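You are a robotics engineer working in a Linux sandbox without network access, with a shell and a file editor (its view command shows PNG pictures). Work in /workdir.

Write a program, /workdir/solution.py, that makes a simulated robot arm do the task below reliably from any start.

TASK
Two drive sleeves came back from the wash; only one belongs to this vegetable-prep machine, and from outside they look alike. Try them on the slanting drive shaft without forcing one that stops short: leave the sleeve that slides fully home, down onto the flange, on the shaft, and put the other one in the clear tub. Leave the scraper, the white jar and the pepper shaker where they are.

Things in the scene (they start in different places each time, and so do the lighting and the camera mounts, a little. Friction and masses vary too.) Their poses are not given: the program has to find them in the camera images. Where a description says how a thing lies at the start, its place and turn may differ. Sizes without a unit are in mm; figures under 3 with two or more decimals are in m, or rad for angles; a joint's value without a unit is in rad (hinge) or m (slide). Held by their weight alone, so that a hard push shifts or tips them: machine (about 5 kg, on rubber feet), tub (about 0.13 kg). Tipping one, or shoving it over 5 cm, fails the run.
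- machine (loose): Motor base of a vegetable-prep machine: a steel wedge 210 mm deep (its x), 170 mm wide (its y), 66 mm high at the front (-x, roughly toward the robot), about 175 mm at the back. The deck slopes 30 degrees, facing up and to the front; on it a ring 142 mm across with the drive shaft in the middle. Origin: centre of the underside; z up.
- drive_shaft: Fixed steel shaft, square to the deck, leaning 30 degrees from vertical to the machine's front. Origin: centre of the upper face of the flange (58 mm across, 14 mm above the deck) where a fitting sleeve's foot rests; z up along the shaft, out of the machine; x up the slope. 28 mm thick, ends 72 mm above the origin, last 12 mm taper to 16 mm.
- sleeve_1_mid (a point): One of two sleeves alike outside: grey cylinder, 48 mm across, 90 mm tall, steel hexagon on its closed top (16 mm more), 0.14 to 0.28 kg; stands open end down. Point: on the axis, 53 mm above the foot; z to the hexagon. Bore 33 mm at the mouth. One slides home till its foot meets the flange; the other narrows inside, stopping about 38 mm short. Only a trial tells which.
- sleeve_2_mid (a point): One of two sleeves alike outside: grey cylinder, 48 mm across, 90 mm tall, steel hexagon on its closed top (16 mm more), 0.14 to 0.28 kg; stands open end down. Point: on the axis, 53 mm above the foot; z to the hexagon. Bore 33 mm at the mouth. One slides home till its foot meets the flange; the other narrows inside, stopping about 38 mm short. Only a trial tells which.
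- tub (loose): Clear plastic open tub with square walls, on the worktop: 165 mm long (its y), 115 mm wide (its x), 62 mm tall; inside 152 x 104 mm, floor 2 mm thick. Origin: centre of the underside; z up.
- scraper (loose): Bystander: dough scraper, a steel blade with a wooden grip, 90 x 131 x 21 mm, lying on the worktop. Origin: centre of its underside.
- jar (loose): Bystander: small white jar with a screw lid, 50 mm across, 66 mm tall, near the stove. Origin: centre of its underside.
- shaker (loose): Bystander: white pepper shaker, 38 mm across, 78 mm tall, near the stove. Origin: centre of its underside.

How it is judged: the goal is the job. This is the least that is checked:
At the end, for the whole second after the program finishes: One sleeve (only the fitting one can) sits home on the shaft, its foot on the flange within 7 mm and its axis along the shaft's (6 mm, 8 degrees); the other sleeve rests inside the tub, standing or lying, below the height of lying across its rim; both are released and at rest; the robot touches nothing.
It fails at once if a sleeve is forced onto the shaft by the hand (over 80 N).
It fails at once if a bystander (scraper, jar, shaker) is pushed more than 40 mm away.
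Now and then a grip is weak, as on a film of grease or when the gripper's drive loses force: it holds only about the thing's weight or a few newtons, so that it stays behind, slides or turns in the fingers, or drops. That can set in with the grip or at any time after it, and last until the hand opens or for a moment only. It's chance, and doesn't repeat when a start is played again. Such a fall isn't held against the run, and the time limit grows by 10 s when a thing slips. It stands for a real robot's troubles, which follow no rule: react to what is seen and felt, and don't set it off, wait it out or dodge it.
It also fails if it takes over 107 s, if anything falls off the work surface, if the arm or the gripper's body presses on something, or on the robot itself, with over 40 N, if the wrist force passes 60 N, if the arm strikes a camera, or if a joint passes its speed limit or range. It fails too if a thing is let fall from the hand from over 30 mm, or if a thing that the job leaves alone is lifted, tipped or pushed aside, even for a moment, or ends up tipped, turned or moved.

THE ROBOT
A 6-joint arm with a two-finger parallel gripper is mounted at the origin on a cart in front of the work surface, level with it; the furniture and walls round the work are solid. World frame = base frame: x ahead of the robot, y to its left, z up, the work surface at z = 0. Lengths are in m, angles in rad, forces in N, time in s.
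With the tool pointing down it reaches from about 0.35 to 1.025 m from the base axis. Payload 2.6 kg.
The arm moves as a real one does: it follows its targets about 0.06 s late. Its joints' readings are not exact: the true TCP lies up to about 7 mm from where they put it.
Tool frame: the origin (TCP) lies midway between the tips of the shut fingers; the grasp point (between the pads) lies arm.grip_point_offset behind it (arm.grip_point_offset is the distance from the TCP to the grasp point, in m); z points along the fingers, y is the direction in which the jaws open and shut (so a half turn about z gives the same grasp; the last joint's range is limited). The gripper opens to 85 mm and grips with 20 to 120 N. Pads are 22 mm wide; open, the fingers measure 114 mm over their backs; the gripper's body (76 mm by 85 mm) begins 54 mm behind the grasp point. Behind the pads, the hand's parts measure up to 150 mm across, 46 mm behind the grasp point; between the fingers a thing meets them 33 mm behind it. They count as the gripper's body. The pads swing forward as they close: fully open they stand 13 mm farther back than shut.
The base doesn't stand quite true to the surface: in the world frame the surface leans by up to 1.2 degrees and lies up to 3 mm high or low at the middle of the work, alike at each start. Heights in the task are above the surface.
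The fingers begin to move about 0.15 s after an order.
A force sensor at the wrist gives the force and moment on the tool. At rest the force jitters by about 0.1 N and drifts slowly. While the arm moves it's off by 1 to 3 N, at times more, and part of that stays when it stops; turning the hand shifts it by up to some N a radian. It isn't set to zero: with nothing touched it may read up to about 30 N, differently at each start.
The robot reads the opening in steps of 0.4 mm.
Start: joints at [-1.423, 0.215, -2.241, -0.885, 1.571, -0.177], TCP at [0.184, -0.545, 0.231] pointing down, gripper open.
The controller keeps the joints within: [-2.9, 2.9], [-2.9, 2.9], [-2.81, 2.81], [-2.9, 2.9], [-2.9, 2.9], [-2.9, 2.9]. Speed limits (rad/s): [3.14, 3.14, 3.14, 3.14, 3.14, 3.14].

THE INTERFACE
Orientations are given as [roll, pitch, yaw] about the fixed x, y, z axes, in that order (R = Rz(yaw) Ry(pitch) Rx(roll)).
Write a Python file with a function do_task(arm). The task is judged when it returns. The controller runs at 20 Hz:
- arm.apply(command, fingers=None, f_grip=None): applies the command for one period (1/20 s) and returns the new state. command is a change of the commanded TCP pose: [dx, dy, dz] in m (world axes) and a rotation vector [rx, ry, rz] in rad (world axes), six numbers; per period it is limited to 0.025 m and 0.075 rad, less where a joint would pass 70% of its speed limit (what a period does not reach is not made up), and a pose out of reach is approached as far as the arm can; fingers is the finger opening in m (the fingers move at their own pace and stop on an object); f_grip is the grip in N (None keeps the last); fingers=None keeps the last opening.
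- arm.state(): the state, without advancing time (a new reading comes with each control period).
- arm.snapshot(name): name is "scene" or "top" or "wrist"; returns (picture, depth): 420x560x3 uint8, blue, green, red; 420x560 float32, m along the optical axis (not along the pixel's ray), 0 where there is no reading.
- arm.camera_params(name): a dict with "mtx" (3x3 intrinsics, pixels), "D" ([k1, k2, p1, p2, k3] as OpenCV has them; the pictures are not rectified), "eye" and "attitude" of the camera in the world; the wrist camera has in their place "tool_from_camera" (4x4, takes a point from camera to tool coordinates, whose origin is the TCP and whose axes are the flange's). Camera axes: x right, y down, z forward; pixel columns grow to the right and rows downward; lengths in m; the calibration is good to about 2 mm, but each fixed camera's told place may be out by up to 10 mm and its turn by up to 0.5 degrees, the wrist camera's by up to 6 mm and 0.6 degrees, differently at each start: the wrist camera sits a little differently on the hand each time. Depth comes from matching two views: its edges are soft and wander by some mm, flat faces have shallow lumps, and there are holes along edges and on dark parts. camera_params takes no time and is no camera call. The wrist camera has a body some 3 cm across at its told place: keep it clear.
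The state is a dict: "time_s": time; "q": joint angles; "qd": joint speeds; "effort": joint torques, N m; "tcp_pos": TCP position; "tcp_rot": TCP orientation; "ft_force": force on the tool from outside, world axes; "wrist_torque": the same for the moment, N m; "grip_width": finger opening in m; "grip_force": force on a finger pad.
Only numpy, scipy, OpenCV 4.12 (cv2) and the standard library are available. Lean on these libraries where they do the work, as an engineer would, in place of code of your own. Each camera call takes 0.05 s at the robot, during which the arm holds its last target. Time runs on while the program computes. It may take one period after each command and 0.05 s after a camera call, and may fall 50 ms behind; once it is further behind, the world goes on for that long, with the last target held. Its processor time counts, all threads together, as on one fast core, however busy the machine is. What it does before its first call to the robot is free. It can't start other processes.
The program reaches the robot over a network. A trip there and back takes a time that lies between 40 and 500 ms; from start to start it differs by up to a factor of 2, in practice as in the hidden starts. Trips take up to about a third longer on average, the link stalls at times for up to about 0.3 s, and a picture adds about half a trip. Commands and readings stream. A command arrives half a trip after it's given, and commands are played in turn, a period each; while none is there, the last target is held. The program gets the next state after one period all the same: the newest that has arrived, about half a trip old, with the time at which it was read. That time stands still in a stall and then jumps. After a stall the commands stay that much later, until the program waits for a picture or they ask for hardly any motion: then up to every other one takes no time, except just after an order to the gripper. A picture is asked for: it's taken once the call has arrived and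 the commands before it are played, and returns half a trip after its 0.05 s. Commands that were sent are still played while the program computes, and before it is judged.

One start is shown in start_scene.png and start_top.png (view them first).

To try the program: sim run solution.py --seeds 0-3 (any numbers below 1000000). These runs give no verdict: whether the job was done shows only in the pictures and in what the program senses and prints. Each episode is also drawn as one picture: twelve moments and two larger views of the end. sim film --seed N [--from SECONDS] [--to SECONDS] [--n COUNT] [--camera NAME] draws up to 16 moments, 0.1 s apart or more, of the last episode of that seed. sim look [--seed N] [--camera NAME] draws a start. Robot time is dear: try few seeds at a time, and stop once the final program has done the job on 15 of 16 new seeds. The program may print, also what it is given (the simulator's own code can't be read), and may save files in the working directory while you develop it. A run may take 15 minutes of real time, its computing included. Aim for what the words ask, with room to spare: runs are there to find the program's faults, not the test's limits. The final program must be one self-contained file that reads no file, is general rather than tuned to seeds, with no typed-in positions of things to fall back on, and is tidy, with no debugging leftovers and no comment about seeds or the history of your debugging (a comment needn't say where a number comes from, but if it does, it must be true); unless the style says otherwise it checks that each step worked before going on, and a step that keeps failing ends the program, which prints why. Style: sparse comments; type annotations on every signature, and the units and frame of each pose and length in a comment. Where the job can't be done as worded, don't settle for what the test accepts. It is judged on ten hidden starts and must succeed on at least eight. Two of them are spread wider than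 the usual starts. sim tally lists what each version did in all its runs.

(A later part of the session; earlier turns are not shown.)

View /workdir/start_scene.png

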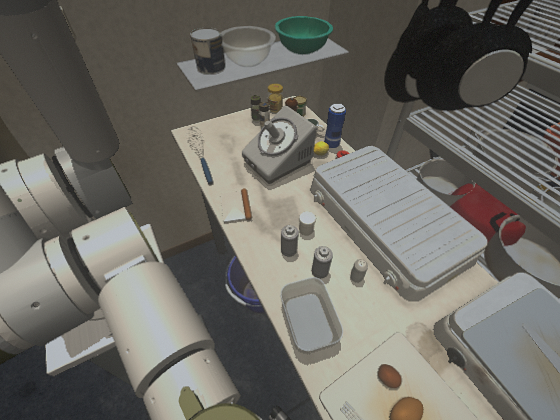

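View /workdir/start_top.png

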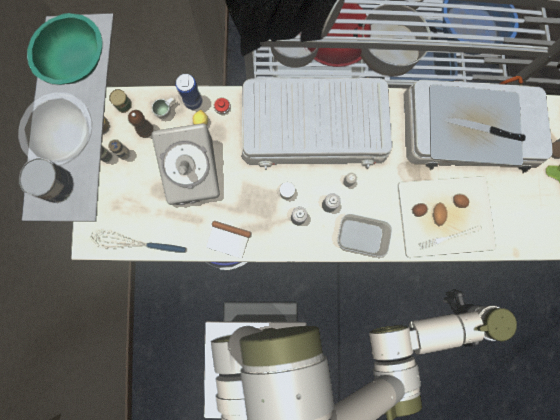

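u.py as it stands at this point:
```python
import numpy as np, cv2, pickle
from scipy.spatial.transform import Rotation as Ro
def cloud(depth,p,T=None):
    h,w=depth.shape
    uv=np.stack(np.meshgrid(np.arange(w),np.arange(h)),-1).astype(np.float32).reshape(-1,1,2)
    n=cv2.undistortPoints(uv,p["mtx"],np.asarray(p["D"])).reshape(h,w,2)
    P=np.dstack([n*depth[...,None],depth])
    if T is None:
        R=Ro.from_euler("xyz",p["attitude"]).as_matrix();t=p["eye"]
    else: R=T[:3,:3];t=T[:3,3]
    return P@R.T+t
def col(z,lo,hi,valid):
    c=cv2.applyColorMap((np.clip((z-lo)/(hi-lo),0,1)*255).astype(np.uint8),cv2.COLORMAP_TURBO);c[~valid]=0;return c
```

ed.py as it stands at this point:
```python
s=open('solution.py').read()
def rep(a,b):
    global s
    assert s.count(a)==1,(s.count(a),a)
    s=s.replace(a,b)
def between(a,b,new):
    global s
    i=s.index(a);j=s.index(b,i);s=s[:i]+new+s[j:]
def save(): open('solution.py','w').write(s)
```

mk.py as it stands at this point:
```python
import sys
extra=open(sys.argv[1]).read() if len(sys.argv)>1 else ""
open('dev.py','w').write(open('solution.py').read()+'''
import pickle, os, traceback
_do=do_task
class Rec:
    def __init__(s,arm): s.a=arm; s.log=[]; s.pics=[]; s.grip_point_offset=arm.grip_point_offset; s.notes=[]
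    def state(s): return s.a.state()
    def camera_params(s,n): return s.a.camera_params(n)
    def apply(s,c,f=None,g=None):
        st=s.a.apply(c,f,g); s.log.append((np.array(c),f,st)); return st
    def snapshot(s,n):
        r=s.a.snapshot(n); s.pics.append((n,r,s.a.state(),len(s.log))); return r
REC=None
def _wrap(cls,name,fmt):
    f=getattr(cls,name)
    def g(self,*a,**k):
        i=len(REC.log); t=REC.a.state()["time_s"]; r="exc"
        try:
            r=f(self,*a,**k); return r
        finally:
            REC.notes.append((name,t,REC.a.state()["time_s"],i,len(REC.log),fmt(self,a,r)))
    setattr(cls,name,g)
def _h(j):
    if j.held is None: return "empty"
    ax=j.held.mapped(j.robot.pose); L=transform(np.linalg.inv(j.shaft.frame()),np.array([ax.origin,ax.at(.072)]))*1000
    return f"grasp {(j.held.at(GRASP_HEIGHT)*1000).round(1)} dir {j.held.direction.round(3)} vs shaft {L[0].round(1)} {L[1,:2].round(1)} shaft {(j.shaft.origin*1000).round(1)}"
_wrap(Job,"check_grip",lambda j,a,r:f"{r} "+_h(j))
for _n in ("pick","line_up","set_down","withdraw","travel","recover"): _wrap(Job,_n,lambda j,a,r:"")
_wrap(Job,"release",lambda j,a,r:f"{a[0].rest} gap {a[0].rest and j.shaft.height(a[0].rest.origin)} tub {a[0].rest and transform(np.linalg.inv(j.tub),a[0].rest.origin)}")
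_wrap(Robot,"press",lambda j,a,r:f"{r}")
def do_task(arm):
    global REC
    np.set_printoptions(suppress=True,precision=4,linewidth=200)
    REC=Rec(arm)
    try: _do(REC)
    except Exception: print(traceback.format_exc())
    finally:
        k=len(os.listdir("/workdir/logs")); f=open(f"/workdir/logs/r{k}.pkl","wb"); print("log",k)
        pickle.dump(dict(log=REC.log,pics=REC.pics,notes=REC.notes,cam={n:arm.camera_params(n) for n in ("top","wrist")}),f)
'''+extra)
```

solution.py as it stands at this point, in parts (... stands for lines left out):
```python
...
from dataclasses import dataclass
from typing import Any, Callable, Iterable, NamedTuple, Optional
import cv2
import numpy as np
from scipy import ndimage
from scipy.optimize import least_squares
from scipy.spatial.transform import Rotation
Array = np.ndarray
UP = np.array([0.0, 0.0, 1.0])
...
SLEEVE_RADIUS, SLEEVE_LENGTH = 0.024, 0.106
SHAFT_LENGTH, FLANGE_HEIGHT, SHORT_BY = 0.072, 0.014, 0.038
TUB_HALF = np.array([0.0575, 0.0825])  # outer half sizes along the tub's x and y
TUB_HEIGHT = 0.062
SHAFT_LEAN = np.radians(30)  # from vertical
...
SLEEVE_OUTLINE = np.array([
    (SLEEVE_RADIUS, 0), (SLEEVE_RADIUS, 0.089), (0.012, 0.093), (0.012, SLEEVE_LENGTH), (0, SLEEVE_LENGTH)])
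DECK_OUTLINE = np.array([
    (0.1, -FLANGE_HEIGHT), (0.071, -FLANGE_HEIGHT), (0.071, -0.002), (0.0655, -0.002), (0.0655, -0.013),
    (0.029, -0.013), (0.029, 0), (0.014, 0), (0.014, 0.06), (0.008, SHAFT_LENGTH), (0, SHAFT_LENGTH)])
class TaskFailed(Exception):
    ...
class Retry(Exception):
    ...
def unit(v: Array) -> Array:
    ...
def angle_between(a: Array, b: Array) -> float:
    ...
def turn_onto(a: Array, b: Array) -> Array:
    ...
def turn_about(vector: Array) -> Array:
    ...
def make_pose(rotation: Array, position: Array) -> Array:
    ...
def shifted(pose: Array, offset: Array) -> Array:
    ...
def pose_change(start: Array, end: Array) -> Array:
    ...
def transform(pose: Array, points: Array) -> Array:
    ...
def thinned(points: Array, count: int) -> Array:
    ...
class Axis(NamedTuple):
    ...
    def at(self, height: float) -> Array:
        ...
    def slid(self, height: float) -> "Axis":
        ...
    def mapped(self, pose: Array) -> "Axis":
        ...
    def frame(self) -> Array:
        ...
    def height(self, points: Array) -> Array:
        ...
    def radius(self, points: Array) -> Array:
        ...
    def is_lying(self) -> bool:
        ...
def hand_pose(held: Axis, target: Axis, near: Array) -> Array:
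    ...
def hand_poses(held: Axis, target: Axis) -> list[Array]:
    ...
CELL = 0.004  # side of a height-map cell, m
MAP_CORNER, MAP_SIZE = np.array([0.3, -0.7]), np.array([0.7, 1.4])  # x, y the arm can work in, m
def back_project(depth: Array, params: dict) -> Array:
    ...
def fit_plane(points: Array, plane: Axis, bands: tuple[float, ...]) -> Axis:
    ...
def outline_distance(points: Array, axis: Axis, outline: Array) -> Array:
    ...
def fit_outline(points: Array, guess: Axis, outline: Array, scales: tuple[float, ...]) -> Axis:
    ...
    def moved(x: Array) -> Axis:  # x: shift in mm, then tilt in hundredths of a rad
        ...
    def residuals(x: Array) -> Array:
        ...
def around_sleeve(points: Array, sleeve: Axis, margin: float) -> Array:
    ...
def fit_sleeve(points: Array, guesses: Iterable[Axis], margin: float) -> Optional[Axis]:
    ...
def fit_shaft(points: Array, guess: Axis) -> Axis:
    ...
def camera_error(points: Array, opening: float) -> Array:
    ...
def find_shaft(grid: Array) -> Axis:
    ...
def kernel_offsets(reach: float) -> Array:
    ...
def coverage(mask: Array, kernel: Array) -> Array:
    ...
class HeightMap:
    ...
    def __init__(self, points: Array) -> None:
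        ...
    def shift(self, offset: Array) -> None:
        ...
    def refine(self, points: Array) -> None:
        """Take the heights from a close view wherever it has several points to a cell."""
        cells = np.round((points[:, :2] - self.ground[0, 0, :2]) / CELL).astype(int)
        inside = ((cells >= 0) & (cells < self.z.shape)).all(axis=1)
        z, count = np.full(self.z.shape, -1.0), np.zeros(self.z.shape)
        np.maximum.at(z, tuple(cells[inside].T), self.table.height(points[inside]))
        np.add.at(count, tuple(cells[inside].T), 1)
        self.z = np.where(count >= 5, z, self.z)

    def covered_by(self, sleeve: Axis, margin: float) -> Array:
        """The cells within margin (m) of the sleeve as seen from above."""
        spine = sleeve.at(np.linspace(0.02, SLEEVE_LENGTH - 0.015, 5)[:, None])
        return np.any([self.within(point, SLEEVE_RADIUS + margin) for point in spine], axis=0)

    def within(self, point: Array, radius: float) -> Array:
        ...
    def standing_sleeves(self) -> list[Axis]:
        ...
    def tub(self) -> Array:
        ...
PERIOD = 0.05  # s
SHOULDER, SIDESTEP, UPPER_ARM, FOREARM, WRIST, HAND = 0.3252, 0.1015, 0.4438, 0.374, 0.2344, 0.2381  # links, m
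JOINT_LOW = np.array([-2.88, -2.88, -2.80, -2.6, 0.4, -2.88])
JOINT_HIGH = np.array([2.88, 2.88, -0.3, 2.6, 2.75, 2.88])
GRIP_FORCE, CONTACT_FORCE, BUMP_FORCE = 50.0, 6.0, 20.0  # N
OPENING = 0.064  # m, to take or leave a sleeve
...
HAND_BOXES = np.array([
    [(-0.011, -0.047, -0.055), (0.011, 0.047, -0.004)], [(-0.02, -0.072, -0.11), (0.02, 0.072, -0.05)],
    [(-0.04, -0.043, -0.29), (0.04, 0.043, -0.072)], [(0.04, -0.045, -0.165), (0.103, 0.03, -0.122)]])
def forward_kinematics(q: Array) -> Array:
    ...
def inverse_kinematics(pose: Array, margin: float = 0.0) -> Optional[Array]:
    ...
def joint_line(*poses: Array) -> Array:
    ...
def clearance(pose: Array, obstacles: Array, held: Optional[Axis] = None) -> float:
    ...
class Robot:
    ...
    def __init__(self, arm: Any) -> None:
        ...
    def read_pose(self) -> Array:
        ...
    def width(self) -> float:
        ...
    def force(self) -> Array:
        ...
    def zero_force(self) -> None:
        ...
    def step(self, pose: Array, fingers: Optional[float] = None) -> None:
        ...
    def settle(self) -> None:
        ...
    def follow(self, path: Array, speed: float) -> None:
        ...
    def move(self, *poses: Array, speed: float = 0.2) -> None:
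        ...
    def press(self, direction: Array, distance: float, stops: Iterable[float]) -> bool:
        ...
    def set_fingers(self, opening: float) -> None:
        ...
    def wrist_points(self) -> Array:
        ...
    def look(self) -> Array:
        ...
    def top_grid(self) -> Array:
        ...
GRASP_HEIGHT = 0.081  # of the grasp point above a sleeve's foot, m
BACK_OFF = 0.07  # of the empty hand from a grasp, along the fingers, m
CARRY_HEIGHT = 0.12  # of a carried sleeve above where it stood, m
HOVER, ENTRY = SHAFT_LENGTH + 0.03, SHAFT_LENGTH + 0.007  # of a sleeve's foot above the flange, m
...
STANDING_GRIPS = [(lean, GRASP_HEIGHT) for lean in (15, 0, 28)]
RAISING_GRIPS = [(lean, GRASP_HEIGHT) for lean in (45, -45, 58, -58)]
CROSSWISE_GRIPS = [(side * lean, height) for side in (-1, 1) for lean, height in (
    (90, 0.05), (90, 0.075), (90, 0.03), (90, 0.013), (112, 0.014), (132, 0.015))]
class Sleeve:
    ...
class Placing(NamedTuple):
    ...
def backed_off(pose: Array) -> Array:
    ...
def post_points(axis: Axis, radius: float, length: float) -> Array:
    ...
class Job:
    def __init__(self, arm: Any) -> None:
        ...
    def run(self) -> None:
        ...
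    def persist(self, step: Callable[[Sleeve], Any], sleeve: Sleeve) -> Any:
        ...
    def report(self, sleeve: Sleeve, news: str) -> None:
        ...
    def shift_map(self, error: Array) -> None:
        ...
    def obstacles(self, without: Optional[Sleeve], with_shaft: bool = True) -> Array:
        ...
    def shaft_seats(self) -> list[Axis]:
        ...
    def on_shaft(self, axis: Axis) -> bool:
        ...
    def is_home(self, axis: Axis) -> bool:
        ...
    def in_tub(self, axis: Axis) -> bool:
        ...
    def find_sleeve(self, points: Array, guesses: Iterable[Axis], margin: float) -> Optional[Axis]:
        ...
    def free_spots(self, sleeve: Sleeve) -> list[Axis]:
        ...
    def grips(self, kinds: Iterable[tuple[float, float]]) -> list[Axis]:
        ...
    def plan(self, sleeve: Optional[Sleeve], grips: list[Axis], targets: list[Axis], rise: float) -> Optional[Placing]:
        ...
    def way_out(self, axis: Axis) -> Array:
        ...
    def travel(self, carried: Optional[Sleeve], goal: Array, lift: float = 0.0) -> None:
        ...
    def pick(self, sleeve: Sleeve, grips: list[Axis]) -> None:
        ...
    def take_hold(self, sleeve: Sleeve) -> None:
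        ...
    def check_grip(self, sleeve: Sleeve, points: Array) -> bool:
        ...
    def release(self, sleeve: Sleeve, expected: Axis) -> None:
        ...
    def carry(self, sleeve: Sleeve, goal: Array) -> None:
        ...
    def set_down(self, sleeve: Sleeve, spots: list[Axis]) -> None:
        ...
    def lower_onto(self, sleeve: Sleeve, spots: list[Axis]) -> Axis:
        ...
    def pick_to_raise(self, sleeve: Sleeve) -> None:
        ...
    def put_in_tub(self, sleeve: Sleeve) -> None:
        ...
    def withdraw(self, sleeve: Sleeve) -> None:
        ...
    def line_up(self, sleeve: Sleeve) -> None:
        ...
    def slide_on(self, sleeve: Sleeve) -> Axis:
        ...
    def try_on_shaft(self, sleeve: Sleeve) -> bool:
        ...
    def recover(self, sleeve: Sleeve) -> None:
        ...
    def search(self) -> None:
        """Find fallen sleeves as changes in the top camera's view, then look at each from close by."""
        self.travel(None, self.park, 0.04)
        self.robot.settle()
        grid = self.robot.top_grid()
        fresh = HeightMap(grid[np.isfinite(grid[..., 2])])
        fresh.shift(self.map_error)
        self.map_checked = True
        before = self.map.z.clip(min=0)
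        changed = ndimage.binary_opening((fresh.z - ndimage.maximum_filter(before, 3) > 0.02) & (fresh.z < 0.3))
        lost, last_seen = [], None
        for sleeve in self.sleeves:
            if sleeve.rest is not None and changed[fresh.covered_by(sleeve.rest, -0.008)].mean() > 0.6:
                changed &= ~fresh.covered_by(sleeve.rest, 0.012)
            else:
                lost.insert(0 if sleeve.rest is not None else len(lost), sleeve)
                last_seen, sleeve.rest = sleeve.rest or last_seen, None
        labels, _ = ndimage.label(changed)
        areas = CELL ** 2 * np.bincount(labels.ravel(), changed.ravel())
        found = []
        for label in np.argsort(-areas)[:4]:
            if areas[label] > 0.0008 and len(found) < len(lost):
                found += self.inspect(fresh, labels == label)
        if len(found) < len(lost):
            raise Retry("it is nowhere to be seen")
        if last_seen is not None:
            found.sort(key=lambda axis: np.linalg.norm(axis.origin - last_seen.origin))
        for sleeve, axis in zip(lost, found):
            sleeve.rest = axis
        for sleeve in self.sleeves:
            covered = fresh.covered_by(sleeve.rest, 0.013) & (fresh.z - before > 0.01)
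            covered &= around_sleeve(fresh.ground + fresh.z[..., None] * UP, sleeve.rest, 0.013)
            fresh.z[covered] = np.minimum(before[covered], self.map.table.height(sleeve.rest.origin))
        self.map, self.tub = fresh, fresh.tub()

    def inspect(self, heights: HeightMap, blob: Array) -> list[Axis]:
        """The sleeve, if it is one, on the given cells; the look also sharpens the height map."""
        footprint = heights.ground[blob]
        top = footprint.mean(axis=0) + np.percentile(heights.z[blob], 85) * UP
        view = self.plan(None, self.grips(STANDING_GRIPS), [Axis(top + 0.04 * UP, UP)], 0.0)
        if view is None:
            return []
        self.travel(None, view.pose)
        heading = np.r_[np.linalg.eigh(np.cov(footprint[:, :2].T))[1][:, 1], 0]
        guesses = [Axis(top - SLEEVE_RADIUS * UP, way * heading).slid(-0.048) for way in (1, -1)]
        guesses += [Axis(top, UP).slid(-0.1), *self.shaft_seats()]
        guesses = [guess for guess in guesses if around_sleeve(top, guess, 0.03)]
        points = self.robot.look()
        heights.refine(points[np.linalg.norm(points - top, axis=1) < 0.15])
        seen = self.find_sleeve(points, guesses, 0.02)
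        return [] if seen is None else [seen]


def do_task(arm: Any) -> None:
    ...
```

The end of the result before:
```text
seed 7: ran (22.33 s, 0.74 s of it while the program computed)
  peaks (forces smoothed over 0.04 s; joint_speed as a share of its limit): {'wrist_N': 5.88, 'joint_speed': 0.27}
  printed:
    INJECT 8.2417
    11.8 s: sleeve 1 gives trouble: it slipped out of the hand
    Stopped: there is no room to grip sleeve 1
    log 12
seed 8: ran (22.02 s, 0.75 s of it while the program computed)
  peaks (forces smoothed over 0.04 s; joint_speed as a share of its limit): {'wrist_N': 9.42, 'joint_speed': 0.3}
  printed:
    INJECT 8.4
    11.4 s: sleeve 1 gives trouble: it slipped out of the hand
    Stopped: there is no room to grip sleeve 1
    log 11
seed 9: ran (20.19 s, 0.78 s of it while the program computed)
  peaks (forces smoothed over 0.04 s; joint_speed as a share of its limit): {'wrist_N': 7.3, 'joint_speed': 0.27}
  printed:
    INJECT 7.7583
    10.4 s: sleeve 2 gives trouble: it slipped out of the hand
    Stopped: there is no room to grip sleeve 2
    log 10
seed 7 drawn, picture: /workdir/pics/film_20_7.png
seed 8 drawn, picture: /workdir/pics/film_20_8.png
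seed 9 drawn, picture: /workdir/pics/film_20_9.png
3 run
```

```bash
cd /workdir; cat > rp.py <<'E'
import pickle,sys,numpy as np,cv2
import solution as S
from solution import *
from u import col
np.set_printoptions(suppress=True,precision=3,linewidth=200)
class Replay:
    grip_point_offset=.0187
    def __init__(s,k): s.d=pickle.load(open(f'logs/r{k}.pkl','rb')); s.i=0; s.p=0; s.st=s.d['pics'][0][2]
    def state(s): return s.st
    def camera_params(s,n): return s.d['cam'][n]
    def apply(s,c,f=None,g=None):
        lim=s.d['pics'][s.p][3] if s.p<len(s.d['pics']) else len(s.d['log'])
        s.i=min(s.i+1,lim); s.st=dict(s.d['log'][s.i-1][2]); return s.st
    def snapshot(s,n):
        m,r,st,s.i=s.d['pics'][s.p]; s.p+=1; assert m==n; return r
def replay(k):
    j=Job(Replay(k))
    try: j.run()
    except Exception as e: print('EXC',repr(e))
    return j
if __name__=="__main__":
  rows=[]
  for k in sys.argv[1:]:
    j=replay(k)
    s=[s for s in j.sleeves if s.rest is not None and s.rest.is_lying()][0];print(s.rest)
    ob=j.obstacles(s)
    for kind in RAISING_GRIPS+CROSSWISE_GRIPS:
        for pose in hand_poses(j.grips([kind])[0],s.rest):
            if pose[2,2]<-.45:
                pts=(ob-pose[:3,3])@pose[:3,:3];o=np.linalg.norm(np.maximum(HAND_BOXES[:,:1]-pts,pts-HAND_BOXES[:,1:]).clip(min=0),axis=2)
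                print(kind,inverse_kinematics(pose),o.min(1))
    im=col(j.map.z,-.01,.16,j.map.z>-1);im=cv2.resize(im,None,fx=8,fy=8,interpolation=0)
    f=lambda p:tuple((((p[:2]-j.map.ground[0,0,:2])/CELL+.5)*8).astype(int)[::-1].tolist())
    cv2.line(im,f(s.rest.origin),f(s.rest.at(.106)),(255,255,255),2);cv2.circle(im,f(s.rest.origin),5,(255,255,255));c=f(s.rest.at(.05))
    rows.append(im[c[1]-300:c[1]+300,c[0]-300:c[0]+300][::-1,::-1])
  cv2.imwrite('m.png',np.hstack(rows))
E
python3 rp.py 12 11 10
```

View /workdir/m.png

```text
11.8 s: sleeve 1 gives trouble: it slipped out of the hand
EXC TaskFailed('there is no room to grip sleeve 1')
Axis(origin=array([ 0.523, -0.183,  0.027]), direction=array([ 0.801, -0.598,  0.006]))
(45, 0.081) None [0.    0.    0.    0.033]
(-45, 0.081) [-0.556  0.876 -1.468  0.005  1.626  0.065] [0. 0. 0. 0.]
(58, 0.081) None [0.    0.    0.    0.012]
(-58, 0.081) [-0.551  0.789 -1.715 -0.382  1.613  0.08 ] [0. 0. 0. 0.]
(-90, 0.05) [-0.528  0.848 -2.225 -1.507  1.564  0.113] [0.   0.   0.   0.02]
(-90, 0.075) [-0.533  0.854 -2.158 -1.447  1.564  0.108] [0.    0.    0.    0.017]
(-90, 0.03) [-0.524  0.846 -2.278 -1.558  1.564  0.117] [0.018 0.    0.    0.023]
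(-90, 0.013) [-0.521  0.846 -2.322 -1.602  1.564  0.12 ] [0.013 0.    0.    0.015]
(-112, 0.014) None [0.013 0.    0.    0.   ]
(-132, 0.015) None [0.013 0.    0.    0.   ]
(90, 0.05) None [0. 0. 0. 0.]
(90, 0.075) None [0. 0. 0. 0.]
(90, 0.03) None [0.018 0.    0.    0.   ]
(90, 0.013) None [0.013 0.    0.    0.   ]
(112, 0.014) None [0.013 0.    0.    0.   ]
(132, 0.015) None [0.013 0.    0.    0.018]
11.4 s: sleeve 1 gives trouble: it slipped out of the hand
EXC TaskFailed('there is no room to grip sleeve 1')
Axis(origin=array([ 0.495, -0.064,  0.026]), direction=array([ 0.984,  0.179, -0.006]))
(45, 0.081) None [0.003 0.    0.    0.034]
(-45, 0.081) [-0.17   0.801 -1.669 -0.139  1.326 -0.252] [0.003 0.    0.    0.   ]
(58, 0.081) [-0.19   0.732 -1.893 -0.52   1.378  2.824] [0.003 0.    0.    0.008]
(-58, 0.081) [-0.19   0.732 -1.893 -0.52   1.378 -0.317] [0.003 0.    0.    0.   ]
(-90, 0.05) [-0.288  0.846 -2.37  -1.64   1.57  -0.467] [0.008 0.    0.    0.03 ]
(-90, 0.075) [-0.268  0.843 -2.306 -1.572  1.57  -0.447] [0.003 0.    0.    0.016]
(-90, 0.03) [-0.305  0.852 -2.422 -1.697  1.57  -0.485] [0.022 0.001 0.    0.014]
(-90, 0.013) [-0.321  0.861 -2.465 -1.749  1.57  -0.5  ] [0.026 0.    0.    0.   ]
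(-112, 0.014) None [0.025 0.    0.    0.   ]
(-132, 0.015) None [0.025 0.    0.    0.   ]
(90, 0.05) [-0.288  0.846 -2.37  -1.64   1.57   2.674] [0.008 0.    0.    0.   ]
(90, 0.075) [-0.268  0.843 -2.306 -1.572  1.57   2.694] [0.003 0.    0.    0.   ]
(90, 0.03) [-0.305  0.852 -2.422 -1.697  1.57   2.657] [0.022 0.001 0.    0.   ]
(90, 0.013) [-0.321  0.861 -2.465 -1.749  1.57   2.641] [0.026 0.    0.    0.003]
(112, 0.014) None [0.025 0.    0.    0.014]
(132, 0.015) None [0.025 0.    0.    0.011]
10.4 s: sleeve 2 gives trouble: it slipped out of the hand
EXC TaskFailed('there is no room to grip sleeve 2')
Axis(origin=array([ 0.545, -0.173,  0.025]), direction=array([ 0.95 , -0.313,  0.012]))
(45, 0.081) None [0.    0.    0.    0.017]
(-45, 0.081) [-0.436  0.916 -1.384  0.041  1.486 -0.082] [0. 0. 0. 0.]
(58, 0.081) None [0. 0. 0. 0.]
(-58, 0.081) [-0.442  0.823 -1.644 -0.353  1.504 -0.104] [0. 0. 0. 0.]
(-90, 0.05) [-0.472  0.861 -2.175 -1.477  1.57  -0.153] [0.009 0.    0.    0.016]
(-90, 0.075) [-0.466  0.869 -2.105 -1.415  1.569 -0.147] [0.    0.    0.    0.016]
(-90, 0.03) [-0.477  0.857 -2.23  -1.529  1.57  -0.158] [0.022 0.    0.    0.016]
(-90, 0.013) [-0.482  0.856 -2.277 -1.574  1.57  -0.163] [0.026 0.    0.    0.   ]
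(-112, 0.014) None [0.025 0.    0.    0.   ]
(-132, 0.015) None [0.027 0.    0.    0.   ]
(90, 0.05) None [0.009 0.    0.    0.   ]
(90, 0.075) None [0. 0. 0. 0.]
(90, 0.03) None [0.022 0.    0.    0.   ]
(90, 0.013) None [0.026 0.    0.    0.   ]
(112, 0.014) None [0.025 0.    0.    0.013]
(132, 0.015) None [0.027 0.    0.    0.035]
```

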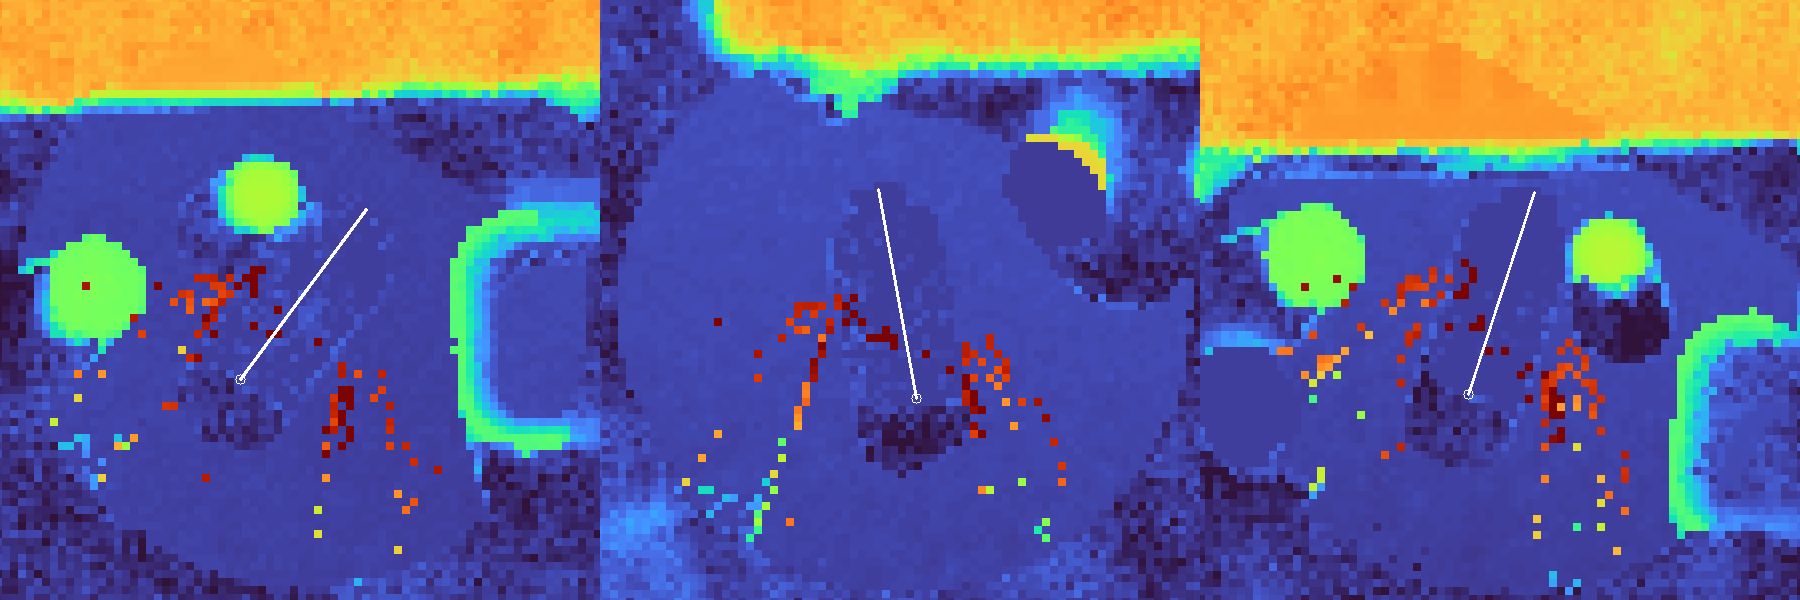

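```bash
cd /workdir; cat > e4.py <<'E'
from ed import *
between('        """Take the heights from a close','    def covered_by','''        """Take the heights from a close view, leaving out the stray points along edges."""
        heights = self.table.height(points)
        voxels = np.round(np.c_[points[:, :2] - self.ground[0, 0, :2], heights] / CELL).astype(int)
        _, voxel_of, counts = np.unique(voxels @ [1_000_000, 1000, 1], return_inverse=True, return_counts=True)
        solid = (counts[voxel_of] >= 5) & ((voxels[:, :2] >= 0) & (voxels[:, :2] < self.z.shape)).all(axis=1)
        z = np.full(self.z.shape, -1.0)
        np.maximum.at(z, tuple(voxels[solid, :2].T), heights[solid])
        self.z = np.where(z > -1, z, self.z)

''')
rep("-0.008)].mean() > 0.6","-0.008)].mean() > 0.92")
rep('''        heights.refine(points[np.linalg.norm(points - top, axis=1) < 0.15])
''','''        heights.refine(points[(np.linalg.norm(points - top, axis=1) < 0.15) & (points[:, 2] < view.pose[2, 3] - 0.02)])
''')
save()
E
python3 e4.py; python3 rp.py 12 11 10 | grep -v None
```

View /workdir/m.png

```text
11.8 s: sleeve 1 gives trouble: it slipped out of the hand
EXC TaskFailed('there is no room to grip sleeve 1')
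Axis(origin=array([ 0.523, -0.183,  0.027]), direction=array([ 0.801, -0.598,  0.006]))
(-45, 0.081) [-0.556  0.876 -1.468  0.005  1.626  0.065] [0. 0. 0. 0.]
(-58, 0.081) [-0.551  0.789 -1.715 -0.382  1.613  0.08 ] [0. 0. 0. 0.]
(-90, 0.05) [-0.528  0.848 -2.225 -1.507  1.564  0.113] [0.   0.   0.   0.02]
(-90, 0.075) [-0.533  0.854 -2.158 -1.447  1.564  0.108] [0.    0.    0.    0.017]
(-90, 0.03) [-0.524  0.846 -2.278 -1.558  1.564  0.117] [0.018 0.    0.001 0.023]
(-90, 0.013) [-0.521  0.846 -2.322 -1.602  1.564  0.12 ] [0.015 0.    0.015 0.034]
11.4 s: sleeve 1 gives trouble: it slipped out of the hand
EXC IndexError('list index out of range')
Traceback (most recent call last):
  File "/workdir/rp.py", line 25, in <module>
    s=[s for s in j.sleeves if s.rest is not None and s.rest.is_lying()][0];print(s.rest)
      ~~~~~~~~~~~~~~~~~~~~~~~~~~~~~~~~~~~~~~~~~~~~~~~~~~~~~~~~~~~~~~~~~~^^^
IndexError: list index out of range
```

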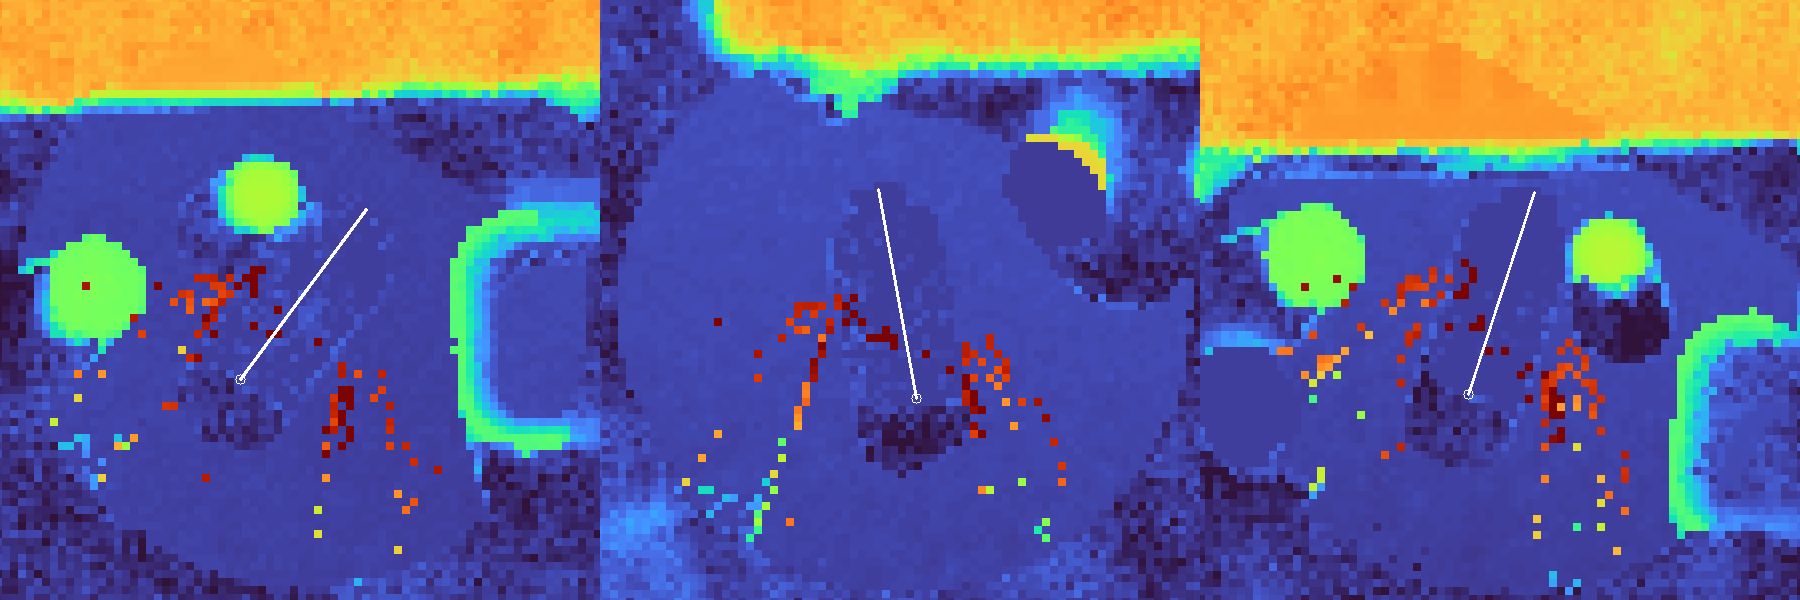

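```bash
cd /workdir; cat > f3.py <<'E'
from rp import *
rows=[]
for k in (12,11):
    r=Replay(k);R=Robot(r)
    dep=r.d['pics'][-1][1][1];P=transform(R.mount,back_project(dep,R.camera)[(dep>0)&(dep<.2)])
    a=np.zeros((800,960,3),np.uint8)
    for j in range(0,960,60): a[min(j,799)]=50;a[:,j]=50
    a[:,480]=120;a[60]=120
    c=col(P[:,:1],-.02,.04,np.ones((len(P),1),bool))[:,0]
    a[(60-P[:,2]*6000).astype(int).clip(0,799),(480+P[:,1]*6000).astype(int).clip(0,959)]=c
    for lo,hi in HAND_BOXES[:3]: cv2.rectangle(a,(int(480+lo[1]*6000),int(60-lo[2]*6000)),(int(480+hi[1]*6000),int(60-hi[2]*6000)),(255,255,255))
    rows.append(a)
cv2.imwrite('m.png',np.hstack(rows))
E
python3 f3.py
```

View /workdir/m.png

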